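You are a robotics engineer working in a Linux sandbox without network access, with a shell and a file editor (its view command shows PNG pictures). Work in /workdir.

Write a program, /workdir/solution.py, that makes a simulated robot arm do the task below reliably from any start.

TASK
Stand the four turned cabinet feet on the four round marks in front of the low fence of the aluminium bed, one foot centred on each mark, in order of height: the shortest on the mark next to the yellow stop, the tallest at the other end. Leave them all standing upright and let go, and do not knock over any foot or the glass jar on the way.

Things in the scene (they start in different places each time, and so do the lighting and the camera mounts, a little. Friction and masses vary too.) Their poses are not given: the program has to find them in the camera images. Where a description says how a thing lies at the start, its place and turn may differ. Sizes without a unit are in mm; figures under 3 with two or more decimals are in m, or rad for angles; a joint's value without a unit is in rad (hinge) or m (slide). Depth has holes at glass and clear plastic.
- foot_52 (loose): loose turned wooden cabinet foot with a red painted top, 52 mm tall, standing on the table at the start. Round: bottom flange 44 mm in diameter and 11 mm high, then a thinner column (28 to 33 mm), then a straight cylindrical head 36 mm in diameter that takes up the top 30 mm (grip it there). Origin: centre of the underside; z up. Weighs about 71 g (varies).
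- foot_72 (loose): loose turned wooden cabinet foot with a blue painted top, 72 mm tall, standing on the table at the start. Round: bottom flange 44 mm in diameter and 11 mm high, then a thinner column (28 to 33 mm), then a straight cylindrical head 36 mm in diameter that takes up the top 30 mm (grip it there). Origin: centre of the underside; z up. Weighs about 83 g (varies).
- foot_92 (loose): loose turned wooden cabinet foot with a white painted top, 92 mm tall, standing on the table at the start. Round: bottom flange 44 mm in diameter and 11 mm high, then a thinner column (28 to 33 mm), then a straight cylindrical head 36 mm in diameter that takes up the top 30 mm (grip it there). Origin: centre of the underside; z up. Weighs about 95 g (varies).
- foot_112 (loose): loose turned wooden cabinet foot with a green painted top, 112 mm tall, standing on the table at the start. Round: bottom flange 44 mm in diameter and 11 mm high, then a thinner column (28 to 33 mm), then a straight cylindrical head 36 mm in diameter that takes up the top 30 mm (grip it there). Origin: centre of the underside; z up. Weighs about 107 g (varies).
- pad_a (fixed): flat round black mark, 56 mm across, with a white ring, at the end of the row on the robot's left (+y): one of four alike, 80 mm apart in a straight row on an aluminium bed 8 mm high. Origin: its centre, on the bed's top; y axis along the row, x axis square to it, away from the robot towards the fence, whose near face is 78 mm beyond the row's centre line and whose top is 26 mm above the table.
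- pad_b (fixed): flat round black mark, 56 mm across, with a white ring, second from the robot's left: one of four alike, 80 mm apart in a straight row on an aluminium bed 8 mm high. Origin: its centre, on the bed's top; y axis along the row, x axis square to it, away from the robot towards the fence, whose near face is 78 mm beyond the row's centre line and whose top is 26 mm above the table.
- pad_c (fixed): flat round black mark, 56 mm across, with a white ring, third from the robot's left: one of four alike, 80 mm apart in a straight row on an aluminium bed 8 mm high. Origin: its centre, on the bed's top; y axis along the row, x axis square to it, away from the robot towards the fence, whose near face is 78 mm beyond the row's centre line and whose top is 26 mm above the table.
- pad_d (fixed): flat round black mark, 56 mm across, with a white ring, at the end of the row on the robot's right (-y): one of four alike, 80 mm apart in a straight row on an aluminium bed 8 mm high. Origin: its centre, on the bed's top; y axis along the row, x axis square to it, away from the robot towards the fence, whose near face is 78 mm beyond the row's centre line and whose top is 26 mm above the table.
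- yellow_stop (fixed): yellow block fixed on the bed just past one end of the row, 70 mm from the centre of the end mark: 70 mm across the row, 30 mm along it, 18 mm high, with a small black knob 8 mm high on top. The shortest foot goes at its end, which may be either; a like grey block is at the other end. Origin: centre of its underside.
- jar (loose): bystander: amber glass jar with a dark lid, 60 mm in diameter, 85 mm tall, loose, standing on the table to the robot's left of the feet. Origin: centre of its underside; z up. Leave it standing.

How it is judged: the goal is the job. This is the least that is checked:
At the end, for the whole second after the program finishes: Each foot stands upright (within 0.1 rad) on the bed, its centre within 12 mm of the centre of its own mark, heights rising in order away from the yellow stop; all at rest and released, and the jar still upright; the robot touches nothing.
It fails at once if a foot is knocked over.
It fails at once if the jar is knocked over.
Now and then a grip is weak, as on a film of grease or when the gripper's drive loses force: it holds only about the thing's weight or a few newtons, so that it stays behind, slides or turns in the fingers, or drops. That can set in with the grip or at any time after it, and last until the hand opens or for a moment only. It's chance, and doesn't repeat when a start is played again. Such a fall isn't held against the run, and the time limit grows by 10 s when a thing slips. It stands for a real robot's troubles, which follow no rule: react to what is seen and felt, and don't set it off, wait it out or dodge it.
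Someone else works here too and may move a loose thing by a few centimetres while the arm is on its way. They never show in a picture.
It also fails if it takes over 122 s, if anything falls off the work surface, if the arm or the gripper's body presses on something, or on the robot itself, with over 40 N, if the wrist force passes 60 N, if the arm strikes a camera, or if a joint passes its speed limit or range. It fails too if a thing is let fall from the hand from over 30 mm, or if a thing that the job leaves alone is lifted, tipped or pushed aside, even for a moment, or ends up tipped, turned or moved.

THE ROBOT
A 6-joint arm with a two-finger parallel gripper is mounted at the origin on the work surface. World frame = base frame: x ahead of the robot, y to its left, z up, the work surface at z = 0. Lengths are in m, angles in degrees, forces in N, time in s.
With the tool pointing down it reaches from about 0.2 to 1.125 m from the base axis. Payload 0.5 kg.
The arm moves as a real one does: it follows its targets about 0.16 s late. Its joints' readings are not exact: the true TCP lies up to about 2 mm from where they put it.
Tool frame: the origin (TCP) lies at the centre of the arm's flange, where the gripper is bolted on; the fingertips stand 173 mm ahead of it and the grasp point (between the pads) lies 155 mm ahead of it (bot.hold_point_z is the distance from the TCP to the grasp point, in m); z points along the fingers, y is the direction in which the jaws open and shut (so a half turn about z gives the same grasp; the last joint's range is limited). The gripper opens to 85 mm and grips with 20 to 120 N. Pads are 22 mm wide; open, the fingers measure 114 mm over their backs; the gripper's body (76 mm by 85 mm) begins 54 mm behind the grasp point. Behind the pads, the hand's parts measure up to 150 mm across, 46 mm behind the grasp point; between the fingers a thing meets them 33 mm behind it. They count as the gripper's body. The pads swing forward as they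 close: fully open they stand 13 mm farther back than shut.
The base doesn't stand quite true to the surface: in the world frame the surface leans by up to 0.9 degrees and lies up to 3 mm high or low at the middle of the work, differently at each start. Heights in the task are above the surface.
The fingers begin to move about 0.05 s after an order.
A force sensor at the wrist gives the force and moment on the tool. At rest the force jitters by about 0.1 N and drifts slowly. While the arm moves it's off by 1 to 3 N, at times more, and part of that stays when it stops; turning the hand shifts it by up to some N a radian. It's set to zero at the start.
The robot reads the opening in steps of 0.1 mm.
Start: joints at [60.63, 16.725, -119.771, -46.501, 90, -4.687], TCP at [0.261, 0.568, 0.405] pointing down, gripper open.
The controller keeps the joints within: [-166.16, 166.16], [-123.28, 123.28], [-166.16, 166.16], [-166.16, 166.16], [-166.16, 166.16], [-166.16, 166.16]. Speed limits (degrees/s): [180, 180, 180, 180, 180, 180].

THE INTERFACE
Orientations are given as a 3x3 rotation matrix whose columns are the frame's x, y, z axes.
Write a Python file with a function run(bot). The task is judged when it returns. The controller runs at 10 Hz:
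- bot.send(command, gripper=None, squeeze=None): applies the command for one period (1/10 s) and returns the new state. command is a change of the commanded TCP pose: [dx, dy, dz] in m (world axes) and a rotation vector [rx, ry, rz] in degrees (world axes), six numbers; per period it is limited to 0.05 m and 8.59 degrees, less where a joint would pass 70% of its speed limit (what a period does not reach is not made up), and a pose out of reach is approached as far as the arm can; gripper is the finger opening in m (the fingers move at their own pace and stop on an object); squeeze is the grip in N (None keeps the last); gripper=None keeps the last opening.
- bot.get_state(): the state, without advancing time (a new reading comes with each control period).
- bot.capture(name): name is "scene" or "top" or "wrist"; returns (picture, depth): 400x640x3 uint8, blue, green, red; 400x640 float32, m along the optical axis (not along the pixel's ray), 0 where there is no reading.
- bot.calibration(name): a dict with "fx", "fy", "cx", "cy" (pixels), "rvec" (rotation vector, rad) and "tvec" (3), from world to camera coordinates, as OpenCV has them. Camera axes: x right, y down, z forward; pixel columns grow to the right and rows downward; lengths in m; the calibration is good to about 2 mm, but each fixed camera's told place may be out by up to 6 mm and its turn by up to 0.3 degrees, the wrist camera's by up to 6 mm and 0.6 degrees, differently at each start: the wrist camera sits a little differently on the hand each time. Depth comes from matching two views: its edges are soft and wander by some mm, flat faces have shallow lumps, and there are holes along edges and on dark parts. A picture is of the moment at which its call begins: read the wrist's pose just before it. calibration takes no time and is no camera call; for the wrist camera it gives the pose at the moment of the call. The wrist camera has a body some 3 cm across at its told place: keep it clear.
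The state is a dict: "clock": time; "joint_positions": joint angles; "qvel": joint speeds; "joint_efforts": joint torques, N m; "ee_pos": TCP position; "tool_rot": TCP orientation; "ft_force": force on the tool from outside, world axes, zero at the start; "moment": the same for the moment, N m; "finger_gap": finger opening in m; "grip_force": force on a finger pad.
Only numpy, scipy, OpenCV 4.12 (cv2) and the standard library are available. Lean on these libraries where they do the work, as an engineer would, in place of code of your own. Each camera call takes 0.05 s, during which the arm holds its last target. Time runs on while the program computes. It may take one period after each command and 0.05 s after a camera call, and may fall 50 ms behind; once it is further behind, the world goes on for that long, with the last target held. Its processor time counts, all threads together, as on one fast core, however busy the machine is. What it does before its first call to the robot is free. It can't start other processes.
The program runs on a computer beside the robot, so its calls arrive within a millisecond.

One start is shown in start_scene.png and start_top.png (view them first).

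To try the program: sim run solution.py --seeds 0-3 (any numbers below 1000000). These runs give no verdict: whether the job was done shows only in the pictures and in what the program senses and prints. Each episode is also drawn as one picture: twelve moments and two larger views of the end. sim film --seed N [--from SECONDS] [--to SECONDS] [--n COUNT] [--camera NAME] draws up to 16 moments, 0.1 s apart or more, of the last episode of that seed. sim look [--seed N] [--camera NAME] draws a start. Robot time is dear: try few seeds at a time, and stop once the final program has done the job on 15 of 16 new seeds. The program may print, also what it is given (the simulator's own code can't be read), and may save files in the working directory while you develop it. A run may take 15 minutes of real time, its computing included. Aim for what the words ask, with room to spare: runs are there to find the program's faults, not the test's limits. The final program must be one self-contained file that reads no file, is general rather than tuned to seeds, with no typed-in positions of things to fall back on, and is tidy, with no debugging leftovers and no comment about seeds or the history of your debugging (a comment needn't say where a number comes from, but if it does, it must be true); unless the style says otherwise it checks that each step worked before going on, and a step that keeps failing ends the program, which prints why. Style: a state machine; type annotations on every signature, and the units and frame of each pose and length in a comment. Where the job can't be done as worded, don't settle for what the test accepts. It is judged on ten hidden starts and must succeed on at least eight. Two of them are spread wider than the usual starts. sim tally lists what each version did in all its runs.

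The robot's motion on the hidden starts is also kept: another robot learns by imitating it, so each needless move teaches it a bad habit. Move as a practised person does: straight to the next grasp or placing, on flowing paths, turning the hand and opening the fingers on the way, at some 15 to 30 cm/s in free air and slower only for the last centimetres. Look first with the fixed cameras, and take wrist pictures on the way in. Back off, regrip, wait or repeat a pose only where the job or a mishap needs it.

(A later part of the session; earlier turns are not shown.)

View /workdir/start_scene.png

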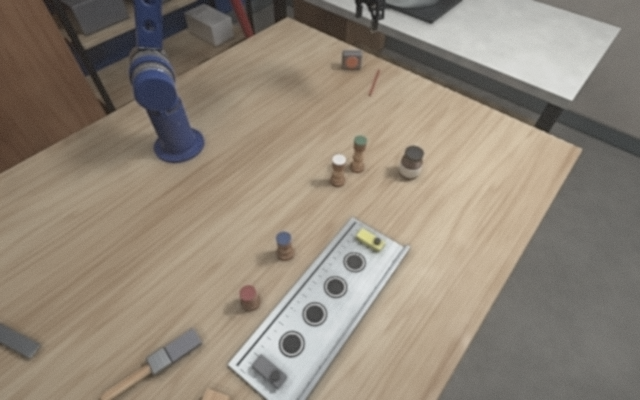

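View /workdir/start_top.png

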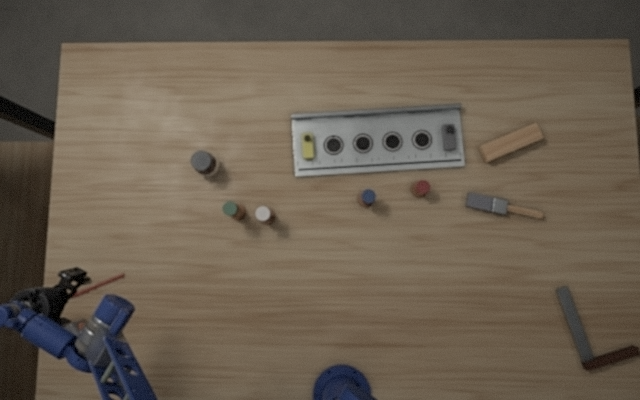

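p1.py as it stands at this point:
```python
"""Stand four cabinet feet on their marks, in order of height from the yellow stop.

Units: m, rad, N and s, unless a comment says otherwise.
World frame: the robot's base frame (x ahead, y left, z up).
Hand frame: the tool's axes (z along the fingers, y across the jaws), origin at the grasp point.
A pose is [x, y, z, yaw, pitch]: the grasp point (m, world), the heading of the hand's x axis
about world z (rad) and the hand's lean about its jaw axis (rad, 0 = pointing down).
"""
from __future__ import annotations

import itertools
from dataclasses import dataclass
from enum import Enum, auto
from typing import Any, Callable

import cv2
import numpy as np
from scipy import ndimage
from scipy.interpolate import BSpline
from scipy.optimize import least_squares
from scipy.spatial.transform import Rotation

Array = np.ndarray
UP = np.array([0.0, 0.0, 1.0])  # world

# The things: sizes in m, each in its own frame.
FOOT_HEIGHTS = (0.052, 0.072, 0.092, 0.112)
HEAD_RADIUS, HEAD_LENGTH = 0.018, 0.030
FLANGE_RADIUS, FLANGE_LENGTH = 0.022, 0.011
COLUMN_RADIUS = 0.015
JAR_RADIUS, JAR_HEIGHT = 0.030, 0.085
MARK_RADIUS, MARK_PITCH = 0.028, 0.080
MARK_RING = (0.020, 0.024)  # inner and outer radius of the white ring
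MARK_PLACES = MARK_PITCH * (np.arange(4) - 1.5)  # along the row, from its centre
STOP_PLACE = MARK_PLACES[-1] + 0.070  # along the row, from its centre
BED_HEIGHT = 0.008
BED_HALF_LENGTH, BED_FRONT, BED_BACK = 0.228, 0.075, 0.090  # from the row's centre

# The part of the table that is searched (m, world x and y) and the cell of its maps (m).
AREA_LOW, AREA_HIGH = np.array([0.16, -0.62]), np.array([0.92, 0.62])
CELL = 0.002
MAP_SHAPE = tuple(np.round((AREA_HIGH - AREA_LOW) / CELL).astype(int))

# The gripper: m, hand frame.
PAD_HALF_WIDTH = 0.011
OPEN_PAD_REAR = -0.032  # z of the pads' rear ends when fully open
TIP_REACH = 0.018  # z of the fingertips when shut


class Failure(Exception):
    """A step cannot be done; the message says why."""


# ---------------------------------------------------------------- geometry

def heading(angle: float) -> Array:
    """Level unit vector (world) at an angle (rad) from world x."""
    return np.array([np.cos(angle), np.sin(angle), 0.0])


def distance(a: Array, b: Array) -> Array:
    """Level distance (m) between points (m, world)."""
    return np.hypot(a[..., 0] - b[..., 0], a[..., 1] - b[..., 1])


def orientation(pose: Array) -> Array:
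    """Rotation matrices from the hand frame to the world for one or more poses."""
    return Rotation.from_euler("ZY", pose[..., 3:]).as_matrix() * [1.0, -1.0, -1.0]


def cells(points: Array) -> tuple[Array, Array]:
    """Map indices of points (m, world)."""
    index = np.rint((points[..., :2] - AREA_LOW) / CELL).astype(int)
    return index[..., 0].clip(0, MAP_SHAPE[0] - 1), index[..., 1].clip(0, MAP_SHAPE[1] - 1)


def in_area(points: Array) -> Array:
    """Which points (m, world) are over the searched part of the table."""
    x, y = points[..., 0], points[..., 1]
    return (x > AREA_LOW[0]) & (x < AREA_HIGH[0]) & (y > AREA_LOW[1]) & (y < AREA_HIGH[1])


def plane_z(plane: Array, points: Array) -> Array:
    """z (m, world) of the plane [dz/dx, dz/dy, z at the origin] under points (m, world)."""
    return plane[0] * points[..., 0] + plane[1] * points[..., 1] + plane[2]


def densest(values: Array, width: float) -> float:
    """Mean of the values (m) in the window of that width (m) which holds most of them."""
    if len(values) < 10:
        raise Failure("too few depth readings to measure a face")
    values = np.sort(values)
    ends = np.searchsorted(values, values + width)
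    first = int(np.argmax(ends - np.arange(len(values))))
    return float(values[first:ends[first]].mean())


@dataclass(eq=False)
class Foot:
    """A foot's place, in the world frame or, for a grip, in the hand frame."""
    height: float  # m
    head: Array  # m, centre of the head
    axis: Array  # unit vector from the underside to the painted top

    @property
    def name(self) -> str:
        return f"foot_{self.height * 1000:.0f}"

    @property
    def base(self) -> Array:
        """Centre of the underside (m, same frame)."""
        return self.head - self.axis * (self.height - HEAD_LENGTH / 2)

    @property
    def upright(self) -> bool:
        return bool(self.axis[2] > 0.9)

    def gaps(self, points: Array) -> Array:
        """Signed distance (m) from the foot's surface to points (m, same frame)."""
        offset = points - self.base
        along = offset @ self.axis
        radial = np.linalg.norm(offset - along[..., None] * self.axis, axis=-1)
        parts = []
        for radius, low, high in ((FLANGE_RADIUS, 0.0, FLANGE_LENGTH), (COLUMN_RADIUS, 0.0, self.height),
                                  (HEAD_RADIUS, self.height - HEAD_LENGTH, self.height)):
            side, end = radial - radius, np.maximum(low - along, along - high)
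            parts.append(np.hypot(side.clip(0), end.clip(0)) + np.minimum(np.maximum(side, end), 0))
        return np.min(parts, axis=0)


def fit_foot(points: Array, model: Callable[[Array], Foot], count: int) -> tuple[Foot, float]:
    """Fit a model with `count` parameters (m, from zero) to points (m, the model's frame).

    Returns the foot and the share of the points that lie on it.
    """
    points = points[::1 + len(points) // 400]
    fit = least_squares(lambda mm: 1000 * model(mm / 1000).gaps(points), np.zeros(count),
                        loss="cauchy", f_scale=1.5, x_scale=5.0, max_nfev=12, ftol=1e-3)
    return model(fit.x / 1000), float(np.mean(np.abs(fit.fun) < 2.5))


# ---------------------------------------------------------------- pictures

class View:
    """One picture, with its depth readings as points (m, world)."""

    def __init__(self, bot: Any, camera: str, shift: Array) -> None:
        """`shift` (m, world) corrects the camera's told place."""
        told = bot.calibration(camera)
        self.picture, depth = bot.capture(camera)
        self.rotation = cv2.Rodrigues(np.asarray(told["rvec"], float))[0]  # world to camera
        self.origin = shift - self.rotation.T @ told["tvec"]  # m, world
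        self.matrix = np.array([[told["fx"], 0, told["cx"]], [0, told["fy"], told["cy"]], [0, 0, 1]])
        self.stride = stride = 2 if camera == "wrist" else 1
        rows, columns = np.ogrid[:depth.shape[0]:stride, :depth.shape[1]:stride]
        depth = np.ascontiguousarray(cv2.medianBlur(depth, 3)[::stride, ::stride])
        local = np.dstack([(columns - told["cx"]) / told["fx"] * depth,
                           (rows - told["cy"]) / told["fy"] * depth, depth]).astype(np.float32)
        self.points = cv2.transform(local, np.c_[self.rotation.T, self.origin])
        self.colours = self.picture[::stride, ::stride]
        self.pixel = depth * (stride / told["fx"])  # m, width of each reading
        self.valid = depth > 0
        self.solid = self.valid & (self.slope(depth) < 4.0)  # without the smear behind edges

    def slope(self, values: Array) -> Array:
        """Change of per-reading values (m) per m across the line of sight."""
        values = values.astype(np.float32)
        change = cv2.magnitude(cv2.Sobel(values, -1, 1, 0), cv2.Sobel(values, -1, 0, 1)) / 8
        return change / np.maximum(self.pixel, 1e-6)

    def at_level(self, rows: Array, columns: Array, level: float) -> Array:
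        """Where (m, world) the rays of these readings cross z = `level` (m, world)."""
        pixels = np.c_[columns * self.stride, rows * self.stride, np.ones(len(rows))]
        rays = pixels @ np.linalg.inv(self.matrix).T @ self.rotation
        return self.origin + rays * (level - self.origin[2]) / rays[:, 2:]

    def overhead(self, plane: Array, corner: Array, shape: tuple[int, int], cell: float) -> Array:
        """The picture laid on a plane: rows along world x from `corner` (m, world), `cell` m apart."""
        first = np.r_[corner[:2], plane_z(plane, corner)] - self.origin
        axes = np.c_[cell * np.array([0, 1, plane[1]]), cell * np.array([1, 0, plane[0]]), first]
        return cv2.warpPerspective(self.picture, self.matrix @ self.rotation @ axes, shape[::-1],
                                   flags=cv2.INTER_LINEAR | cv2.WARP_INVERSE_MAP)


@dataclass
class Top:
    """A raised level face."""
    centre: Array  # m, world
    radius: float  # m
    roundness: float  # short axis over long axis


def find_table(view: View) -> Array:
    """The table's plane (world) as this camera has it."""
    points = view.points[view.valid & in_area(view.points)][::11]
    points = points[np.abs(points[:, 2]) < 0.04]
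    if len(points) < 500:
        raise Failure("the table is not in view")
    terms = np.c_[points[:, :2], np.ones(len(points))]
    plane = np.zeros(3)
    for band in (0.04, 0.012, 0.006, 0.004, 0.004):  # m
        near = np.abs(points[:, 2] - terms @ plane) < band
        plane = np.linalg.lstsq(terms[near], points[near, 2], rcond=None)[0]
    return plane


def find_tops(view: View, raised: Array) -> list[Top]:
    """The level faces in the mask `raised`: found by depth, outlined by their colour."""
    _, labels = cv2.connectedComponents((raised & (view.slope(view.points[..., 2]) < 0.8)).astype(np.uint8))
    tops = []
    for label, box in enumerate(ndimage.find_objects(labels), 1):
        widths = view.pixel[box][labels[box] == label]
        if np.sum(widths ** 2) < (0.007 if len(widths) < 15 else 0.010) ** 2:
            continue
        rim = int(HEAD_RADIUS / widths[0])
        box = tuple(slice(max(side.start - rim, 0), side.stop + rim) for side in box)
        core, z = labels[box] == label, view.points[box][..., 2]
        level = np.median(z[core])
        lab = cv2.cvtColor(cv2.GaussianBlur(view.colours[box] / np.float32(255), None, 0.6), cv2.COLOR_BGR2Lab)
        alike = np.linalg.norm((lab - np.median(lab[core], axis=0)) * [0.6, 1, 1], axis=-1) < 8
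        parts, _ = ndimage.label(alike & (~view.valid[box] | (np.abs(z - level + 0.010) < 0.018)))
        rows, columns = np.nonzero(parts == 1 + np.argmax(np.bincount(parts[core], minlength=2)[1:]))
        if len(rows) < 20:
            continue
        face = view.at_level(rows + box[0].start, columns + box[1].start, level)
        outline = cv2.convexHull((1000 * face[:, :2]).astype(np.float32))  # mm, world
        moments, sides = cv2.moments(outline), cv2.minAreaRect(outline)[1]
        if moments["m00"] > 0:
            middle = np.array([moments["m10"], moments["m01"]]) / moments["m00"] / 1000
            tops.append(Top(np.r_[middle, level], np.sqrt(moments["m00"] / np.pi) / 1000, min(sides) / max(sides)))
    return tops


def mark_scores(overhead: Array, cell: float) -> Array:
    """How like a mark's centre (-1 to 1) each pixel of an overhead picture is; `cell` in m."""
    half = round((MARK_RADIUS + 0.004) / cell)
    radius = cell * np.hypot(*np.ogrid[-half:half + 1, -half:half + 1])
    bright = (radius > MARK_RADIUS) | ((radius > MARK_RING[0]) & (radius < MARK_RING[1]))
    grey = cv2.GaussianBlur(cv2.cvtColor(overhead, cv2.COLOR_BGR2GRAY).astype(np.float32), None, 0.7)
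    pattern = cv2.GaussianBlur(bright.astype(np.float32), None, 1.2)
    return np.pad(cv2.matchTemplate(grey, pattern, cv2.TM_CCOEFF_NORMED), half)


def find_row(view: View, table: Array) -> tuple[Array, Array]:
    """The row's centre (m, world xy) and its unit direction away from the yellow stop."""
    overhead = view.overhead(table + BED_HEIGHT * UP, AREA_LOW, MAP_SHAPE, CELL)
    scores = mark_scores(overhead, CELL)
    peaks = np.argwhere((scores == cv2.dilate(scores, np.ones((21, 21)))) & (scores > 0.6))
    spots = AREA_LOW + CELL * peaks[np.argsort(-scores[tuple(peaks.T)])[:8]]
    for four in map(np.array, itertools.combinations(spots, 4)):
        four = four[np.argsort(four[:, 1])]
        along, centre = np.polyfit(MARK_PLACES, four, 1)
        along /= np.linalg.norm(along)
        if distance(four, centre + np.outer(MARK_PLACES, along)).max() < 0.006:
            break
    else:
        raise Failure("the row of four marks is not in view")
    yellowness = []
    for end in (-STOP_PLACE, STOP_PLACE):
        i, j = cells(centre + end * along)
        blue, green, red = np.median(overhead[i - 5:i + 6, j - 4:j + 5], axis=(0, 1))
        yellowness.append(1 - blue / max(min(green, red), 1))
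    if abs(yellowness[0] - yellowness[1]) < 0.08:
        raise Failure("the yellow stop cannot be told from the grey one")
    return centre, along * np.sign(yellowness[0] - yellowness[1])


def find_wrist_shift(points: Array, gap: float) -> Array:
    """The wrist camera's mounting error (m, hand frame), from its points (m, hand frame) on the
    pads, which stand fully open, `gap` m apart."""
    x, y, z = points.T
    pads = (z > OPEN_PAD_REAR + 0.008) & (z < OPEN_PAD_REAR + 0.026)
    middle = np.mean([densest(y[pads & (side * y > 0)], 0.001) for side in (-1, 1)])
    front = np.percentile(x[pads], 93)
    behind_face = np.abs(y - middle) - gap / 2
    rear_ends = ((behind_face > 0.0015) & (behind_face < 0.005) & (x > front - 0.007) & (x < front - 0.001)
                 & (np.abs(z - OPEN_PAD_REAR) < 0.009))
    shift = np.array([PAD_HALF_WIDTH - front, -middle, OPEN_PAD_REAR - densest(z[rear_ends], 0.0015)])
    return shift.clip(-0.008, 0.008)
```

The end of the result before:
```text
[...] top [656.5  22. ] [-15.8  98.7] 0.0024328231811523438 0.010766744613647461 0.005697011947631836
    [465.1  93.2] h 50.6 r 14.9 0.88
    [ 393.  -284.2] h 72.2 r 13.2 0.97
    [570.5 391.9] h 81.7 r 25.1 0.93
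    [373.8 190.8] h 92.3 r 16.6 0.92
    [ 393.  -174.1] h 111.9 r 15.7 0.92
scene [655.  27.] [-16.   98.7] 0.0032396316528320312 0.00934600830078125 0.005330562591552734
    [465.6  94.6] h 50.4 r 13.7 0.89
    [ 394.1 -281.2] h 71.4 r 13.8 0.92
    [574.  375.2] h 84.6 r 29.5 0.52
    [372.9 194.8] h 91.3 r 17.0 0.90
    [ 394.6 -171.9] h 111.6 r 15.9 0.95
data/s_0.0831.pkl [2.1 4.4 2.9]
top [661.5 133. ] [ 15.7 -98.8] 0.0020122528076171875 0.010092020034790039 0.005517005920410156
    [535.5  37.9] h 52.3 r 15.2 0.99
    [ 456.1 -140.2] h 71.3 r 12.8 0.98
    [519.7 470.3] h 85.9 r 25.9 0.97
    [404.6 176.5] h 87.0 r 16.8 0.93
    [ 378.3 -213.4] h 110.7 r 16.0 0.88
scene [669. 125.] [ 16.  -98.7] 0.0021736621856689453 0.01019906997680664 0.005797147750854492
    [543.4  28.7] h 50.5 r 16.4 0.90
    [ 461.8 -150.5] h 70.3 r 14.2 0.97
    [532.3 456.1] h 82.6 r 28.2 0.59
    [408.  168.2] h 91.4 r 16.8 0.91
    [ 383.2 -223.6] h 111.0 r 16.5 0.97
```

```bash
cd /workdir; cat > p2.py <<'E'


# ---------------------------------------------------------------- what is where

class Scene:
    """The belief about the table and the things on it (m, world)."""

    def __init__(self, top: View, side: View) -> None:
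        self.planes = {"top": find_table(top), "scene": find_table(side)}  # as each camera has it
        self.first_centre, self.along = find_row(top, self.planes["top"])
        self.across = np.array([self.along[1], -self.along[0]]) * np.sign(self.along[1])  # to the fence
        self.drift = np.zeros(3)  # m, world: from the top camera's reckoning to the wrist camera's
        self.drift_weight = 0.0
        self.table = (self.planes["top"] + self.planes["scene"]) / 2
        self.table[2] -= plane_z(self.table, (AREA_LOW + AREA_HIGH) / 2)
        self.side_shift = np.zeros(3)  # m, world: from the scene camera's reckoning to the top one's

        above, jar_above = self.sight(top, self.planes["top"])
        aside, jar_aside = self.sight(side, self.planes["scene"])
        if shared := above.keys() & aside.keys():
            self.side_shift[:2] = np.median([above[k].head - aside[k].head for k in shared], axis=0)[:2]
        self.feet = aside | above  # by rank, 0 = shortest
        if len(self.feet) < len(FOOT_HEIGHTS):
            raise Failure(f"only {len(self.feet)} feet are in view")
        if not (lid := jar_above or jar_aside):
            raise Failure("the jar is not in view")
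        self.jar = lid.centre
        self.relief = self.map_relief(top)
        self.padded_relief = cv2.dilate(self.relief, cv2.getStructuringElement(cv2.MORPH_ELLIPSE, (13, 13)))

    def map_relief(self, top: View) -> Array:
        """Heights (m above the table) of the bed, its fence and stops, and whatever lies about."""
        heights = top.points[..., 2] - plane_z(self.planes["top"], top.points)
        raised = top.valid & in_area(top.points) & (heights > 0.011) & (heights < 0.135)
        raised &= cv2.dilate((top.valid & (heights > 0.135)).astype(np.uint8), np.ones((15, 15))) == 0
        raised = cv2.morphologyEx(raised.astype(np.uint8), cv2.MORPH_OPEN, np.ones((3, 3))) > 0
        points, heights = top.points[raised], heights[raised]
        for x, y, radius, level in self.posts(None):
            for z in np.linspace(0, level, 5):  # leave out every ray that grazes a loose thing
                crossing = top.origin + (points - top.origin) * (z - top.origin[2]) / (points[:, 2:] - top.origin[2])
                heights[distance(crossing, np.array([x, y])) < radius + 0.012] = 0
        relief = BED_HEIGHT * self.on_bed(AREA_LOW + CELL * np.moveaxis(np.indices(MAP_SHAPE), 0, -1))
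        np.maximum.at(relief, cells(points), np.where(self.on_bed(points) & (heights < 0.016), 0, heights))
        return cv2.dilate(relief.astype(np.float32), np.ones((3, 3)))

    def mark(self, rank: int) -> Array:
        """Centre (m, world) of the mark for the foot of this rank."""
        spot = self.first_centre + self.drift[:2] + MARK_PLACES[rank] * self.along
        return np.r_[spot, plane_z(self.table, spot) + BED_HEIGHT]

    def placed(self, rank: int) -> bool:
        foot = self.feet[rank]
        return foot.upright and distance(foot.head, self.mark(rank)) < PLACE_TOLERANCE

    def on_bed(self, points: Array) -> Array:
        """Which points (m, world) are over the bed."""
        offset = points[..., :2] - (self.first_centre + self.drift[:2])
        across = offset @ self.across
        return (np.abs(offset @ self.along) < BED_HALF_LENGTH) & (across > -BED_FRONT) & (across < BED_BACK)

    def ground(self, points: Array) -> Array:
        """z (m, world) of the table or the bed under points (m, world)."""
        return plane_z(self.table, points) + BED_HEIGHT * self.on_bed(points)

    def posts(self, without: int | None) -> Array:
        """Upright cylinders [x, y, radius, top z] (m, world) round the jar and all feet but one."""
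        posts = [[*self.jar[:2], JAR_RADIUS + 0.004, plane_z(self.table, self.jar) + JAR_HEIGHT]]
        for rank, foot in self.feet.items():
            if rank == without:
                continue
            if foot.upright:
                posts.append([*foot.head[:2], HEAD_RADIUS, foot.head[2] + HEAD_LENGTH / 2])
                posts.append([*foot.head[:2], FLANGE_RADIUS, foot.base[2] + FLANGE_LENGTH])
            else:
                posts += [[x, y, FLANGE_RADIUS, z + FLANGE_RADIUS] for x, y, z in np.linspace(foot.base, foot.head, 5)]
        return np.array(posts)

    def ceiling(self, points: Array, without: int | None) -> Array:
        """z (m, world) of the highest thing at or close beside each point (m, world)."""
        level = plane_z(self.table, points) + self.padded_relief[cells(points - self.drift)]
        for x, y, radius, top in self.posts(without):
            near = (points[..., 0] - x) ** 2 + (points[..., 1] - y) ** 2 < (radius + SIDE_MARGIN) ** 2
            level[near] = np.maximum(level[near], top)
        return level

    def clearance(self, points: Array, without: int) -> Array:
        """Least distance (m) from each set of points (m, world) to the jar and the other feet."""
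        return np.min([np.maximum(distance(points, post) - post[2], points[..., 2] - post[3]).min(axis=-1)
                       for post in self.posts(without)], axis=0)

    def headroom(self, points: Array) -> Array:
        """Least height (m) of each set of points (m, world) over the table, bed and clutter."""
        return (points[..., 2] - plane_z(self.table, points) - self.relief[cells(points - self.drift)]).min(axis=-1)

    def mark_free(self, rank: int) -> bool:
        return bool(self.clearance(self.mark(rank)[None], rank) > FLANGE_RADIUS + 0.006)

    def free_spot(self, near: Array, rank: int, room: float) -> Array:
        """The flat spot (m, world) closest to `near` (m, world) with `room` m free about it."""
        steps = np.arange(-0.2, 0.201, 0.01)
        spots = np.array([[near[0] + dx, near[1] + dy, 0.0] for dx in steps for dy in steps])
        spots[:, 2] = self.ground(spots)
        rough = cv2.morphologyEx(self.relief, cv2.MORPH_GRADIENT, np.ones((29, 29)))[cells(spots - self.drift)]
        spots = spots[(rough < 0.002) & in_area(spots) & (self.clearance(spots[:, None], rank) > room)]
        if not len(spots):
            raise Failure(f"there is no free spot to stand {self.feet[rank].name} on")
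        return spots[np.argmin(distance(spots, near))]

    def sight(self, view: View, table: Array) -> tuple[dict[int, Foot], Top | None]:
        """The standing feet, by rank, and the jar's lid in a view that has the table at this plane."""
        heights = view.points[..., 2] - plane_z(table, view.points)
        tops = find_tops(view, view.valid & in_area(view.points) & (heights > 0.043) & (heights < 0.135))
        feet, lid = {}, None
        for top in sorted(tops, key=lambda top: top.roundness):
            height = top.centre[2] - plane_z(table, top.centre) - BED_HEIGHT * self.on_bed(top.centre)
            rank = int(np.argmin(np.abs(np.array(FOOT_HEIGHTS) - height)))
            if 0.022 < top.radius < 0.036 and abs(height - JAR_HEIGHT) < 0.009:
                lid = top
            elif 0.011 < top.radius < 0.021 and top.roundness > 0.8 and abs(height - FOOT_HEIGHTS[rank]) < 0.009:
                level = top.centre[2] + plane_z(self.table - table, top.centre)
                feet[rank] = Foot(FOOT_HEIGHTS[rank], np.r_[top.centre[:2], level - HEAD_LENGTH / 2], UP)
        return feet, lid

    def update(self, view: View, table: Array, slack: float, held: Foot | None) -> set[int]:
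        """Take over what a view shows more than `slack` m from the belief; return the ranks seen.

        `held` (world) is the foot in the hand, which must not be taken for a standing one.
        """
        feet, lid = self.sight(view, table)
        if held:
            feet = {rank: foot for rank, foot in feet.items() if distance(foot.head, held.head) > 0.03}
        for rank, foot in feet.items():
            if not self.feet[rank].upright or distance(foot.head, self.feet[rank].head) >= slack:
                self.feet[rank] = foot
        if lid and lid.roundness > 0.85 and distance(lid.centre, self.jar) >= slack:
            self.jar = lid.centre
        return set(feet)

    def level_with(self, view: View, spot: Array) -> None:
        """Set the table's height from the ground a wrist view shows round a spot (m, world)."""
        points = view.points[::3, ::3][view.solid[::3, ::3]]
        points = points[distance(points, spot) < 0.07]
        errors = points[:, 2] - self.ground(points)
        errors = errors[np.abs(errors) < 0.010]
        if len(errors) > 150:
            self.table[2] += np.median(errors)

    def align_with(self, view: View) -> None:
        """Refine the row's place from the bare marks in a wrist view; near views count most."""
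        cell, half = 0.001, 50  # m, cells
        for rank in range(len(MARK_PLACES)):
            mark = self.mark(rank)
            patch = view.overhead(self.table + BED_HEIGHT * UP, mark - cell * half, (2 * half + 1,) * 2, cell)
            _, score, _, (column, row) = cv2.minMaxLoc(mark_scores(patch, cell))
            if score > 0.75:
                weight = np.linalg.norm(mark - view.origin) ** -4
                self.drift_weight += weight
                self.drift[:2] += cell * np.array([row - half, column - half]) * weight / self.drift_weight

    def find_fallen(self, view: View, table: Array, rank: int, hand: Array) -> Foot | None:
        """The foot of this rank (world), if the view shows it on its side; `hand`: points (m, world)."""
        heights = view.points[..., 2] - plane_z(table, view.points)
        strange = view.solid & in_area(view.points) & (heights > 0.018) & (heights < 0.075)
        levelled = view.points + plane_z(self.table - table, view.points)[..., None] * UP
        points = levelled[strange]
        strange[strange] = ((heights[strange] > self.padded_relief[cells(points - self.drift)] + 0.008)
                            & (self.clearance(points[:, None], rank) > 0.008)
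                            & np.isinf(KDTree(hand).query(points, distance_upper_bound=0.012)[0]))
        labels, _ = ndimage.label(strange)
        height, best, best_share = FOOT_HEIGHTS[rank], None, 0.5
        for label, box in enumerate(ndimage.find_objects(labels), 1):
            points = levelled[box][labels[box] == label]
            if len(points) < 60:
                continue
            corners = cv2.boxPoints(cv2.minAreaRect((1000 * points[:, :2]).astype(np.float32))) / 1000
            middle = np.r_[corners.mean(axis=0), np.percentile(points[:, 2], 80) - HEAD_RADIUS]
            for edge in corners - np.roll(corners, 1, axis=0):
                if abs(np.linalg.norm(edge) - height) > 0.016:
                    continue

                def lying(change: Array) -> Foot:
                    """The foot (world) moved by [x, y, z, sideways turn, upward turn] (m)."""
                    axis = heading(np.arctan2(edge[1], edge[0]) + change[3] / height)
                    axis[2] = (change[4] + HEAD_RADIUS - FLANGE_RADIUS) / height
                    axis /= np.linalg.norm(axis)
                    return Foot(height, middle + change[:3] + axis * (height - HEAD_LENGTH) / 2, axis)

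                foot, share = fit_foot(points, lying, 5)
                if share > best_share:
                    best, best_share = foot, share
        return best


# ---------------------------------------------------------------- motion

def hand_shape(gap: float) -> Array:
    """Points (m, hand frame) that outline the hand with its jaws `gap` m apart."""
    inner = gap / 2
    slices = (  # x from, x to, |y| from, |y| to, z
        (-PAD_HALF_WIDTH, PAD_HALF_WIDTH, inner, inner + 0.008, TIP_REACH),
        (-PAD_HALF_WIDTH, PAD_HALF_WIDTH, inner, inner + 0.015, 0.0),
        (-0.018, 0.018, inner, inner + 0.030, -0.022),
        (-0.020, 0.020, 0.0, 0.075, -0.038),
        (-0.040, 0.040, 0.0, 0.043, -0.054),
        (0.060, 0.105, 0.0, 0.035, -0.105))  # wrist camera
    return np.array([(x, side * y, z) for x0, x1, y0, y1, z in slices for side in (-1, 1)
                     for x in np.linspace(x0, x1, 2 + int((x1 - x0) / 0.02))
                     for y in np.linspace(y0, y1, 2 + int((y1 - y0) / 0.02))])


def load_shape(grip: Foot | None) -> Array:
    """Points (m, hand frame) on a held foot's underside, or across the mouth of the empty jaws."""
    if grip is None:
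        return np.array([(0.0, y, TIP_REACH + 0.004) for y in (-0.02, 0.0, 0.02)])
    jaw = np.array([0.0, 1.0, 0.0])
    rim = [np.cos(angle) * jaw + np.sin(angle) * np.cross(jaw, grip.axis) for angle in np.arange(12) * np.pi / 6]
    return grip.base + FLANGE_RADIUS * np.array(rim)


def posed(shape: Array, poses: Array) -> Array:
    """A shape's points (m, hand frame) in the world (m), at each of the poses."""
    return shape @ orientation(poses).transpose(0, 2, 1) + poses[:, None, :3]


def strides(path: Array) -> Array:
    """The steps between a path's poses, with turns counted as lengths (m)."""
    return np.diff(path, axis=0) * [1, 1, 1, TURN_RADIUS, TURN_RADIUS]


def plan_arch(start: Array, goal: Array, shape: Array, scene: Scene, without: int | None) -> Array:
    """Poses along the lowest arch from one pose to another that keeps a shape (m, hand frame) clear.

    The arch leaves and arrives vertically and bends sideways where that saves climbing.
    """
    span = np.linalg.norm(strides(np.array([start, goal]))[0, [0, 1, 3, 4]])  # m
    if span < SMALL_SHIFT:
        return np.linspace(start, goal, 20)
    blend = BSpline.design_matrix(np.linspace(0, 1, 51), [0, 0, 0, 0.5, 1, 1, 1], 2).toarray()
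    progress = blend[:, 2:].sum(axis=1)
    sideways = heading(np.arctan2(goal[1] - start[1], goal[0] - start[0]) + np.pi / 2)
    rounding = min(span / 4, 0.03 if without is None else 0.008)  # m, least height of the corners
    options = []
    for bend in (0.0, -0.035, 0.035, -0.07, 0.07):  # m
        arch = start + np.outer(progress, goal - start)
        arch[:, :3] += np.outer(4 * progress * (1 - progress) * bend, sideways)
        arch[:, 2] = 0.0
        points = posed(shape, arch)
        floor = (scene.ceiling(points, without) - points[..., 2]).max(axis=1) + TOP_MARGIN
        rise = rounding if start[2] < floor[0] else 0.0
        levels = linprog([0.6, 1, 1, 0.6], A_ub=np.vstack([-blend, [1, -1, 0, 0], [0, 0, -1, 1]]),
                         b_ub=np.r_[-floor, -rise, -rounding],
                         bounds=[(start[2], None), (None, None), (None, None), (goal[2], None)]).x
        arch[:, 2] = blend @ levels
        path = np.vstack([np.linspace(start, arch[0], 10), arch, np.linspace(arch[-1], goal, 10)])
        climb = levels[1] + levels[2] - max(start[2], floor[0]) - max(goal[2], floor[-1]) - rise - rounding
        options.append((np.linalg.norm(strides(path), axis=1).sum() + climb / 2 + abs(bend) / 2, path))
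        if bend == 0.0 and (climb < 0.03 or without is None):
            break
    return min(options, key=lambda option: option[0])[1]


def pace(path: Array, velocity: Array, end_speed: float) -> list[Array]:
    """One pose a period along a path, entered at a velocity (m/s, world) and left at `end_speed` m/s."""
    path = path[np.r_[True, np.linalg.norm(strides(path), axis=1) > 1e-6]]
    if len(path) < 3:
        return [path[-1]]
    lengths = np.linalg.norm(strides(path), axis=1)
    tangents = strides(path) / lengths[:, None]
    run = np.r_[0, np.cumsum(lengths)]
    curvature = 2 * np.linalg.norm(np.diff(tangents, axis=0), axis=1) / (lengths[1:] + lengths[:-1])
    squared = np.r_[max(velocity @ tangents[0, :3], 0) ** 2, ACCELERATION / np.maximum(curvature, 1e-3), np.inf]
    squared = np.minimum(squared, end_speed ** 2 + 2 * FINAL_BRAKING * (run[-1] - run)).clip(0, CRUISE_SPEED ** 2)
    speeds = np.sqrt((squared + 2 * ACCELERATION * np.abs(run[:, None] - run)).min(axis=1))
    times = np.r_[0, np.cumsum(2 * lengths / (speeds[1:] + speeds[:-1]))]
    ticks = np.linspace(0, times[-1], int(np.ceil(times[-1] / PERIOD)) + 1)
    return list(make_interp_spline(times, path, k=1)(ticks[1:]))


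class Arm:
    """The robot, commanded in poses."""

    def __init__(self, bot: Any) -> None:
        self.bot = bot
        self.state = bot.get_state()
        self.target = np.r_[self.pose[:4], 0.0]  # the commanded pose
        self.velocity = np.zeros(3)  # m/s, world, as commanded

    @property
    def pose(self) -> Array:
        """The measured pose."""
        rotation = self.state["tool_rot"]
        point = self.state["ee_pos"] + self.bot.hold_point_z * rotation[:, 2]
        return np.r_[point, np.arctan2(rotation[0, 1], -rotation[1, 1]), np.arcsin(-rotation[2, 0])]

    def step(self, pose: Array, gap: float | None = None) -> None:
        """Command a pose and a finger opening (m) for one period."""
        old, new = orientation(self.target), orientation(pose)
        move = pose[:3] - self.target[:3] - self.bot.hold_point_z * (new[:, 2] - old[:, 2])
        turn = Rotation.from_matrix(new @ old.T).as_rotvec(degrees=True)
        self.state = self.bot.send(np.r_[move, turn], gripper=gap, squeeze=SQUEEZE)
        self.velocity = (pose[:3] - self.target[:3]) / PERIOD
        self.target = pose.copy()

    def settle(self, goal: Array) -> None:
        """Let the arm catch up with a pose, making up for any motion the controller left out."""
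        for _ in range(20):
            before = self.pose[:3]
            self.step(self.target + (goal - self.target).clip(-0.01, 0.01))
            if np.linalg.norm(self.pose[:3] - goal[:3]) < 0.003:
                return
            if np.linalg.norm(self.pose[:3] - before) < 0.0003 and not self.velocity.any():
                self.target[:3] = self.pose[:3]
        raise Failure("the arm does not reach its target")

    def to_hand(self, points: Array) -> Array:
        """Points (m, world) in the hand frame (m)."""
        return (points - self.pose[:3]) @ self.state["tool_rot"]

    def to_world(self, points: Array) -> Array:
        """Points (m, hand frame) in the world (m)."""
        return points @ self.state["tool_rot"].T + self.pose[:3]


# ---------------------------------------------------------------- the job

class State(Enum):
    CHOOSE = auto()
    REACH = auto()
    GRASP = auto()
    CARRY = auto()
    SET_DOWN = auto()
    RELEASE = auto()
    SEARCH = auto()
    CHECK = auto()
    DONE = auto()


class Job:
    """The state machine: each state's method does one step, checks it and names the next state."""

    def __init__(self, bot: Any) -> None:
        self.bot = bot
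        self.arm = Arm(bot)
        self.home = self.arm.target.copy()  # a pose that hides nothing from the fixed cameras
        wrist, top, side = (View(bot, camera, np.zeros(3)) for camera in ("wrist", "top", "scene"))
        self.wrist_shift = find_wrist_shift(self.arm.to_hand(wrist.points[wrist.valid]), self.arm.state["finger_gap"])
        self.scene = Scene(top, side)
        self.rank = 0  # the foot being worked on
        self.grip: Foot | None = None  # that foot in the hand frame, while it is held
        self.spot = np.zeros(3)  # m, world: where it is to be stood
        self.visits: Counter[tuple[State, int]] = Counter()

    def run(self) -> None:
        steps = {State.CHOOSE: self.choose, State.REACH: self.reach, State.GRASP: self.grasp,
                 State.CARRY: self.carry, State.SET_DOWN: self.set_down, State.RELEASE: self.release,
                 State.SEARCH: self.search, State.CHECK: self.check}
        state = State.CHOOSE
        while state is not State.DONE:
            self.visits[state, self.rank] += 1
            if self.visits[state, self.rank] > MAX_TRIES:
                raise Failure(f"{self.foot.name} is not in place after {MAX_TRIES} tries of {state.name}")
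            state = steps[state]()

    @property
    def foot(self) -> Foot:
        """The foot being worked on (world)."""
        if self.grip is None:
            return self.scene.feet[self.rank]
        return Foot(self.grip.height, self.arm.to_world(self.grip.head), self.arm.state["tool_rot"] @ self.grip.axis)

    @property
    def holding(self) -> bool:
        return bool(self.arm.state["finger_gap"] > EMPTY_GAP)

    def report(self, event: str) -> None:
        print(f"{self.arm.state['clock']:5.1f} s: {self.foot.name} {event}")

    # Looking

    def wrist_view(self) -> View:
        self.arm.state = self.bot.get_state()
        return View(self.bot, "wrist", self.arm.state["tool_rot"] @ self.wrist_shift)

    def fixed_view(self, camera: str) -> View:
        return View(self.bot, camera, self.scene.drift + (self.scene.side_shift if camera == "scene" else 0))

    def look_around(self) -> set[int]:
        """Note what the fixed cameras show to have moved; return the ranks seen standing."""
        held = self.foot if self.grip else None
        return set().union(*(self.scene.update(self.fixed_view(camera), plane, FIXED_SLACK, held)
                             for camera, plane in self.scene.planes.items()))

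    def spot_foot(self, camera: str, fallen_too: bool) -> bool:
        """Look for the foot being worked on with one camera, and note where it is."""
        scene = self.scene
        if camera == "wrist":
            view, table, slack = self.wrist_view(), scene.table, 0.0
            scene.level_with(view, self.foot.head)
        else:
            view, table, slack = self.fixed_view(camera), scene.planes[camera], FIXED_SLACK
        if self.rank in scene.update(view, table, slack, None):
            return True
        hand = self.arm.to_world(hand_shape(self.arm.state["finger_gap"]))
        if fallen_too and (fallen := scene.find_fallen(view, table, self.rank, hand)):
            scene.feet[self.rank] = fallen
            return True
        return False

    def measure_grip(self, view: View) -> bool:
        """Update how the foot sits in the fingers from a wrist view; False if it is not seen there."""
        grip = self.grip
        points = view.points[::2, ::2][view.solid[::2, ::2]]
        points = self.arm.to_hand(points[points[:, 2] > self.scene.ground(points) + 0.010])
        points = points[np.abs(points[:, 1]) < 0.012]
        points = points[grip.gaps(points) < 0.012]
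        if len(points) < 60:
            return False

        def shifted(change: Array) -> Foot:
            """The grip (hand frame) after [a shift along x, one along z, a swing of the underside] (m)."""
            swing = Rotation.from_rotvec([0, change[2] / grip.height, 0])
            return Foot(grip.height, grip.head + [change[0], 0, change[1]], swing.apply(grip.axis))

        fitted, share = fit_foot(points, shifted, 3)
        if share > 0.6:
            self.grip = fitted
        return share > 0.6

    # Choosing poses

    def best_pose(self, poses: Array) -> Array | None:
        """The pose that leaves the open hand room for the least turning; None if none has room."""
        points = posed(hand_shape(OPEN_GAP), poses)
        room, headroom = self.scene.clearance(points, self.rank), self.scene.headroom(points)
        twist = poses[:, 3] - np.arctan2(poses[:, 1], poses[:, 0])  # rad, about the last joint's angle
        inward = np.maximum(poses[:, 4] * np.cos(twist), 0)  # rad, fingers pointing back at the base
        cost = (np.abs(poses[:, 3:] - self.arm.target[3:]).sum(axis=1) + 0.2 * np.abs(twist) + 3 * inward
                + 120 * (ROOM_WANTED - room).clip(0) + 200 * (0.004 - headroom).clip(0))
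        cost[(room < 0.003) | (headroom < -0.003) | (np.abs(twist) > MAX_TWIST - np.abs(poses[:, 4]) / 3)] = np.inf
        return poses[np.argmin(cost)] if np.isfinite(cost).any() else None

    def grasp_point(self) -> Array:
        """Where (m, world) to hold the foot: its head, high enough to keep the tips off the ground."""
        return self.foot.head + UP * (0.0 if self.foot.upright else 0.006)

    def grasp_pose(self) -> Array | None:
        """From above for a standing foot; leaning over the head of a fallen one, to turn it upright."""
        if self.foot.upright:
            angles = [(yaw, 0.0) for yaw in self.arm.target[3] + YAW_CHOICES]
        else:
            yaw = np.arctan2(self.foot.axis[1], self.foot.axis[0])
            angles = [(yaw + turns * np.pi, (-1) ** turns * FALLEN_LEAN) for turns in range(-2, 3)]
        return self.best_pose(np.c_[np.tile(self.grasp_point(), (len(angles), 1)), angles])

    def standing_poses(self, yaws: Array) -> Array:
        """Poses at these yaws (rad, world) that hold the foot upright just over its spot."""
        lean = np.arctan2(-self.grip.axis[0], -self.grip.axis[2])
        poses = np.zeros((len(yaws), 5))
        poses[:, 3], poses[:, 4] = yaws, lean if abs(lean) > LEAN_TOLERANCE else 0.0
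        head = np.r_[self.spot[:2], self.scene.ground(self.spot) + HOVER + self.grip.height - HEAD_LENGTH / 2]
        poses[:, :3] = head - orientation(poses) @ self.grip.head
        return poses

    def tour_length(self, order: tuple[int, ...]) -> float:
        """Path length (m) to place the feet in this order, with extra for things in the way."""
        places = {rank: foot.head[:2] for rank, foot in self.scene.feet.items()}
        here, length = self.arm.target[:2], 0.0
        for rank in order:
            start, mark = places.pop(rank), self.scene.mark(rank)[:2]
            gaps = distance(np.linspace(start, mark, 20)[:, None], np.array(list(places.values())))
            length += distance(here, start) + distance(start, mark)
            length += 4 * max(2 * FLANGE_RADIUS + SIDE_MARGIN - gaps.min(), 0)
            length += 2.0 * (gaps[-1].min() < 2 * FLANGE_RADIUS + 0.006)
            here = places[rank] = mark
        return float(length)

    def follow(self, path: Array, gap: float | None, end_speed: float,
               aim: Callable[[], Array] | None = None) -> Iterator[int]:
        """Move along a path of poses, yielding after each period how many are left.

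        The fingers go to `gap` m; the end is reached at `end_speed` m/s and eases over to `aim()` (m, world).
        """
        poses, offset = pace(path, self.arm.velocity, end_speed), np.zeros(5)
        while poses:
            if aim:
                offset[:3] += (aim() - path[-1, :3] - offset[:3]) / min(len(poses), 2)
            self.arm.step(poses.pop(0) + offset, gap)
            yield len(poses)

    def empty_path(self, goal: Array) -> Array:
        """Poses that take the open hand to a pose."""
        return plan_arch(self.arm.target, goal, np.vstack([hand_shape(OPEN_GAP), load_shape(None)]), self.scene, None)

    def move_to(self, goal: Array) -> None:
        """Take the open hand to a pose in free air."""
        for _ in self.follow(self.empty_path(goal), OPEN_GAP, 0.0):
            pass

    def rise_to(self, level: float) -> None:
        """Raise the open hand until the grasp point is at least at z = `level` (m, world)."""
        if self.arm.target[2] < level:
            self.move_to(np.r_[self.arm.target[:2], level, self.arm.target[3:]])

    # States

    def choose(self) -> State:
        """Pick the foot that begins the shortest tour and that the hand has room to take."""
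        waiting = [rank for rank in self.scene.feet if not self.scene.placed(rank)]
        if not waiting:
            return State.CHECK
        tours = sorted(itertools.permutations(waiting), key=self.tour_length)
        for self.rank in dict.fromkeys(tour[0] for tour in tours):
            if self.grasp_pose() is not None:
                return State.REACH
        raise Failure(f"there is no room for the fingers round {self.foot.name}")

    def reach(self) -> State:
        """Bring the open fingers round the foot's head, watching it on the way in."""
        if (goal := self.grasp_pose()) is None:
            return State.CHOOSE
        posts, rest_force, seen = self.scene.posts(self.rank), self.arm.state["ft_force"], False
        for left in self.follow(self.empty_path(goal), OPEN_GAP, 0.0, self.grasp_point):
            if np.linalg.norm(self.arm.state["ft_force"] - rest_force) > BUMP_FORCE:
                self.report("was not reached: the hand met something")
                self.rise_to(LOOKOUT_LEVEL)
                return State.SEARCH
            if left % LOOK_PERIODS != 1 or distance(self.arm.pose, goal) > LOOK_RANGE:
                continue
            seen = self.spot_foot("wrist", not self.foot.upright)
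            if distance(self.grasp_point(), goal) > (0.015 if left > 4 else SMALL_SHIFT):
                self.report("is not where it was: heading for its new place")
                return State.REACH
            if left > 4 and self.scene.moved_near(posts, self.rank, goal):
                self.report("has a neighbour that moved: changing course")
                return State.REACH
            if not seen and 1 < left <= 4:
                return State.SEARCH
        self.arm.settle(np.r_[self.grasp_point(), goal[3:]])
        return State.GRASP

    def grasp(self) -> State:
        """Close the fingers, and check that they stopped on something as thick as the head."""
        arm, foot = self.arm, self.foot
        arm.step(arm.target, 0.0)
        self.grip = Foot(foot.height, arm.to_hand(foot.head) * [1, 0, 1], foot.axis @ arm.state["tool_rot"] * [1, 0, 1])
        self.grip.axis /= np.linalg.norm(self.grip.axis)
        self.look_around()
        for _ in range(15):
            before = arm.state["finger_gap"]
            arm.step(arm.target)
            if abs(arm.state["finger_gap"] - before) < 0.0005:
                break
        if abs(arm.state["finger_gap"] - 2 * HEAD_RADIUS) < 0.004:
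            return State.CARRY
        self.grip = None
        self.report("was missed by the fingers")
        return State.SEARCH

    def carry(self) -> State:
        """Take the foot to its mark, or to a free spot if the mark is blocked or the foot is sliding."""
        scene, yaws = self.scene, self.arm.target[3] + YAW_CHOICES
        self.spot = scene.mark(self.rank)
        goal = self.best_pose(self.standing_poses(yaws))
        sliding = self.slide() > SLIDE_LIMIT
        to_mark = (goal is not None and scene.mark_free(self.rank)
                   and not (sliding and distance(self.arm.target, self.spot) > 0.06))
        if not to_mark:
            self.spot = scene.free_spot(self.arm.target, self.rank, 0.045 if self.foot.upright else 0.09)
            if (goal := self.best_pose(self.standing_poses(yaws))) is None:
                raise Failure(f"there is no room to stand {self.foot.name} down")
        planned, posts = self.grip, scene.posts(self.rank)
        shape = np.vstack([hand_shape(2 * HEAD_RADIUS), load_shape(self.grip)])
        path = plan_arch(self.arm.target, goal, shape, scene, self.rank)
        for left in self.follow(path, None, TOUCH_SPEED, lambda: self.standing_poses(goal[3:4])[0, :3]):
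            if not self.holding:
                return self.lose_foot()
            if left % LOOK_PERIODS or not left:
                continue
            view = self.wrist_view()
            self.measure_grip(view)
            scene.level_with(view, self.spot)
            scene.align_with(view)
            scene.update(view, scene.table, 0.0, self.foot)
            if to_mark:
                self.spot = scene.mark(self.rank)
            if (self.slide() > SLIDE_LIMIT and not sliding) or self.grip.axis @ planned.axis < np.cos(LEAN_TOLERANCE):
                self.report("is slipping in the fingers")
                return State.CARRY
            if left > 4 and scene.moved_near(posts, self.rank, goal):
                self.report("has a neighbour that moved: changing course")
                return State.CARRY
        return State.SET_DOWN

    def slide(self) -> float:
        """How far (m) the head's centre has slid past the grasp point, along the foot."""
        return float(-self.grip.head @ self.grip.axis)

    def lose_foot(self) -> State:
        self.report("slipped out of the fingers")
        self.grip = None
        return State.SEARCH

    def set_down(self) -> State:
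        """Lower the foot until the wrist feels the ground, or the foot is seen to rest on it."""
        arm = self.arm
        hanging, lowest = arm.state["ft_force"][2], arm.target[2] - HOVER - 0.008
        while arm.target[2] > lowest:
            arm.step(arm.target - [0, 0, TOUCH_SPEED * PERIOD, 0, 0])
            if not self.holding:
                return self.lose_foot()
            if arm.state["ft_force"][2] - hanging > TOUCH_FORCE:
                return State.RELEASE
        self.measure_grip(self.wrist_view())
        return State.RELEASE if self.foot.base[2] < self.scene.ground(self.spot) + 0.003 else State.SET_DOWN

    def release(self) -> State:
        """Stop pressing, open the fingers and check that the foot stays standing."""
        arm = self.arm
        self.scene.feet[self.rank] = Foot(self.grip.height, self.foot.head, UP)
        self.grip = None
        rest = np.r_[arm.target[:2], arm.pose[2], arm.target[3:]]
        for _ in range(15):
            arm.step(rest, OPEN_GAP)
            if arm.state["finger_gap"] > CLEAR_GAP:
                break
        else:
            raise Failure("the fingers do not open")
        if not self.spot_foot("wrist", False):
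            return State.SEARCH
        self.report(f"stands {1000 * distance(self.foot.head, self.scene.mark(self.rank)):.1f} mm from its mark")
        return State.CHOOSE

    def search(self) -> State:
        """Find the foot again: from where the hand is, then from above, then with the arm aside."""
        arm = self.arm
        for _ in range(15):
            arm.step(arm.target + np.r_[arm.velocity * PERIOD / 3, 0, 0], OPEN_GAP)
            if arm.state["finger_gap"] > CLEAR_GAP:
                break
        if self.spot_foot("wrist", False) or self.rank in self.look_around():
            return State.CHOOSE
        self.rise_to(LOOKOUT_LEVEL)
        for _ in range(30):
            before = self.foot
            if any(self.spot_foot(camera, True) for camera in ("wrist", "top", "scene")):
                if self.foot.upright or distance(self.foot.head, before.head) < 0.002:
                    self.report("was found standing" if self.foot.upright else "was found on its side")
                    return State.CHOOSE
                for _ in range(3):  # it may still be rolling
                    arm.step(arm.target)
            elif distance(arm.target, self.home) > SMALL_SHIFT:
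                self.move_to(self.home)
            else:
                break
        raise Failure(f"{self.foot.name} is nowhere to be seen at rest")

    def check(self) -> State:
        """Lift the hand clear and see that every foot stands on its mark."""
        self.rise_to(LOOKOUT_LEVEL)
        seen = self.look_around() | self.scene.update(self.wrist_view(), self.scene.table, 0.0, None)
        if unseen := self.scene.feet.keys() - seen:
            self.rank = min(unseen)
            return State.SEARCH
        return State.DONE if all(map(self.scene.placed, seen)) else State.CHOOSE


def run(bot: Any) -> None:
    cv2.setNumThreads(1)
    cv2.cvtColor(np.zeros((1, 1, 3), np.float32), cv2.COLOR_BGR2Lab)  # builds OpenCV's colour tables
    try:
        Job(bot).run()
        print("Done: all four feet stand on their marks.")
    except Failure as failure:
        print(f"Stopped: {failure}.")
E
python3 - <<'E'
s=open('p1.py').read()+open('p2.py').read()
s=s.replace("from dataclasses","from collections import Counter\nfrom dataclasses").replace("Any, Callable","Any, Callable, Iterator").replace("import BSpline","import BSpline, make_interp_spline").replace("import least_squares","import least_squares, linprog\nfrom scipy.spatial import KDTree")
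s=s.replace('''when shut
''','''when shut
OPEN_GAP = 0.072  # opening for reaching round a head
CLEAR_GAP = 0.046  # opening at which a head is free
EMPTY_GAP = 0.026  # opening below which no foot is held
SQUEEZE = 40.0  # N

# Motion.
PERIOD = 0.1  # s
CRUISE_SPEED, TOUCH_SPEED = 0.29, 0.015  # m/s
ACCELERATION, FINAL_BRAKING = 0.7, 0.3  # m/s^2
TURN_RADIUS = 0.22  # m of path that a turn of one rad counts as
SIDE_MARGIN, TOP_MARGIN = 0.018, 0.012  # m kept beside and above things on the way
ROOM_WANTED = 0.025  # m between the open hand and its neighbours
SMALL_SHIFT = 0.008  # m, a level move that fits inside the open fingers
HOVER = 0.003  # m above the ground, where feeling for it begins
LOOKOUT_LEVEL = 0.19  # m, world z of the grasp point with the hand above everything
YAW_CHOICES = np.radians(np.arange(-180, 181, 6))  # rad, from the present yaw
MAX_TWIST = np.radians(150)  # rad between the hand's yaw and the arm's bearing
FALLEN_LEAN = np.radians(45)  # rad, pitch for taking a fallen foot

# Watching and checking.
LOOK_PERIODS = 3  # periods between wrist pictures
LOOK_RANGE = 0.20  # m, level distance within which the wrist camera watches a foot
FIXED_SLACK = 0.012  # m, the least move the fixed cameras are trusted to tell
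PLACE_TOLERANCE = 0.007  # m from the mark's centre
SLIDE_LIMIT = 0.008  # m along the foot
LEAN_TOLERANCE = np.radians(5)  # rad from upright
TOUCH_FORCE, BUMP_FORCE = 1.5, 12.0  # N
MAX_TRIES = 10  # of one state for one foot
''',1)
s=s.replace('''    def ceiling(''','''    def moved_near(self, before: Array, without: int, place: Array) -> bool:
        """Whether something near a place (m, world) is not where the posts `before` had it."""
        posts = self.posts(without)
        shifts = distance(posts[:, None], before).min(axis=1)
        return bool(np.any((shifts > 0.015) & (distance(posts, place) < LOOK_RANGE)))

    def ceiling(''')
open('solution.py','w').write(s)
E
rm p1.py p2.py
cat > tail.py <<'E'

import pickle
_run=run
class Rec:
    def __init__(s,b): s.b=b; s.hold_point_z=b.hold_point_z; s.log=[]
    def get_state(s): r=s.b.get_state(); s.log.append(('state',r)); return r
    def send(s,c,gripper=None,squeeze=None): r=s.b.send(c,gripper=gripper,squeeze=squeeze); s.log.append(('send',r,c,gripper)); return r
    def calibration(s,n): r=s.b.calibration(n); s.log.append(('cal',r,n)); return r
    def capture(s,n): r=s.b.capture(n); s.log.append(('cap',r,n)); return r
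def _w(n):
    f=getattr(Job,n)
    def g(self):
        self.bot.log.append(('note',n,self.rank)); return f(self)
    setattr(Job,n,g)
for _n in 'choose reach grasp carry set_down release search check'.split(): _w(_n)
def run(bot):
    r=Rec(bot)
    try: _run(r)
    finally:
        k='%.5f'%bot.calibration('top')['tvec'][0]; print('log',k,'end %.1f'%bot.get_state()['clock'])
        pickle.dump(r.log,open('data/r_%s.pkl'%k,'wb'))
E
cat solution.py tail.py > dev.py; sim run dev.py --seeds 0; df -h . | tail -1
```

```text
seed 0: stopped at 27.60 s: the program stopped with an error, or used up its computing time (27.6 s)
  peaks (forces smoothed over 0.04 s; joint_speed as a share of its limit): {'wrist_N': 14.09, 'joint_speed': 0.18}
  printed:
    Traceback (most recent call last):
      File "/workdir/dev.py", line 1010, in run
        pickle.dump(r.log,open('data/r_%s.pkl'%k,'wb'))
        ~~~~~~~~~~~^^^^^^^^^^^^^^^^^^^^^^^^^^^^^^^^^^^^
    OSError: [Errno 27] File too large
      6.8 s: foot_72 stands 3.6 mm from its mark
     12.3 s: foot_52 stands 3.7 mm from its mark
     18.1 s: foot_92 stands 5.0 mm from its mark
     21.6 s: foot_112 is slipping in the fingers
     22.6 s: foot_112 stands 184.8 mm from its mark
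     26.5 s: foot_112 stands 1.6 mm from its mark
    Done: all four feet stand on their marks.
    log 0.06189 end 27.6
seed 0 drawn, picture: /workdir/pics/film_9_0.png
1 run
/dev/vda        252G  1.8G   80G   3% /
```

View /workdir/pics/film_9_0.png

```bash
cd /workdir; ls -l data/r_*; wc -l solution.py
```

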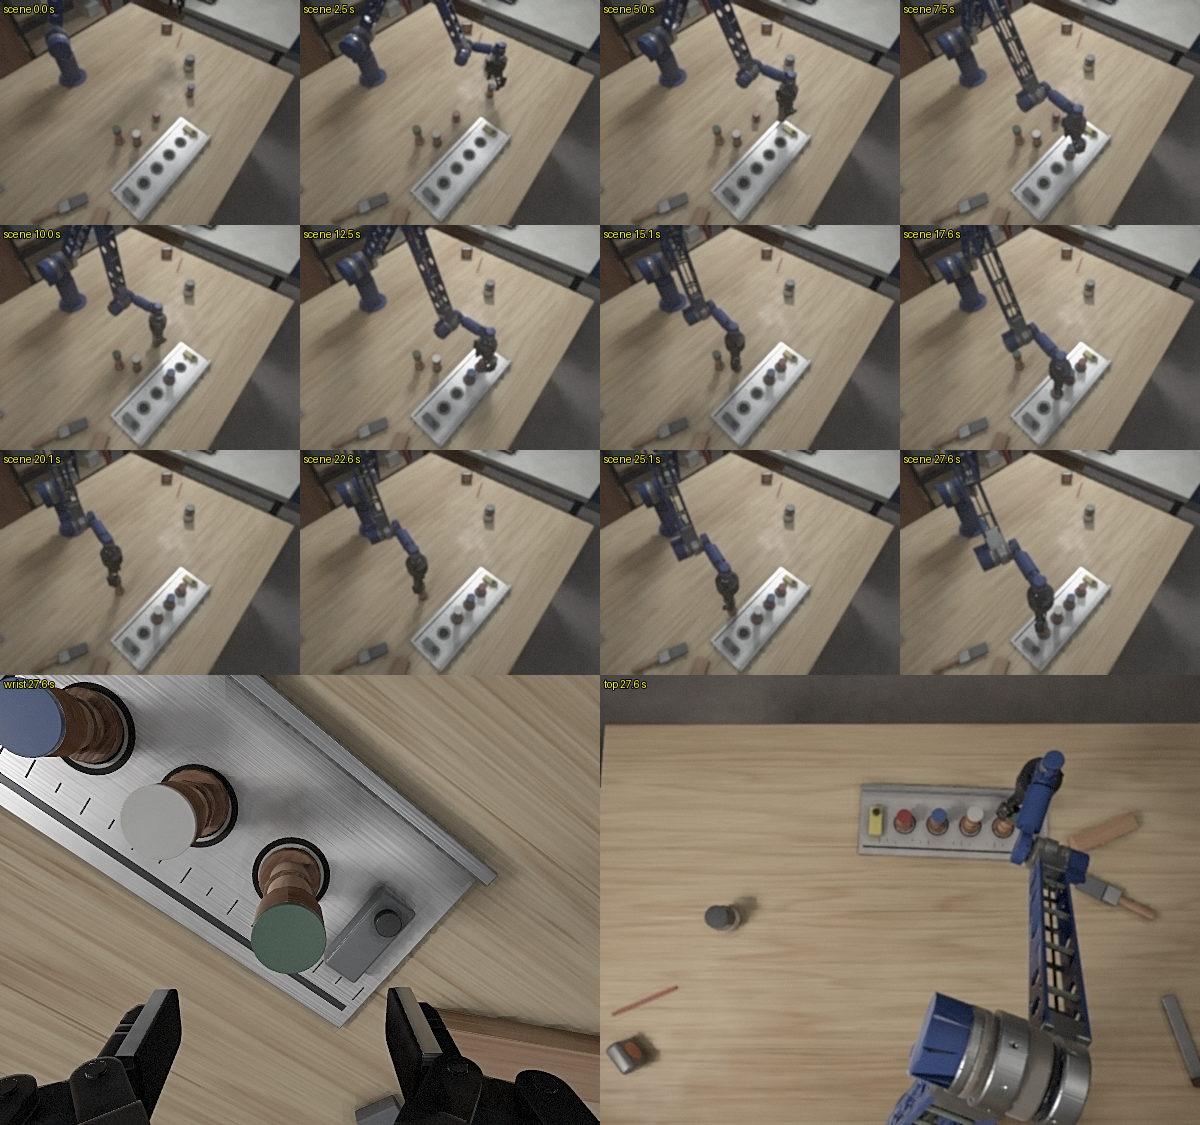

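```text
-rw-r--r-- 1 agent agent 67108864 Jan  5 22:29 data/r_0.06189.pkl
989 solution.py
```

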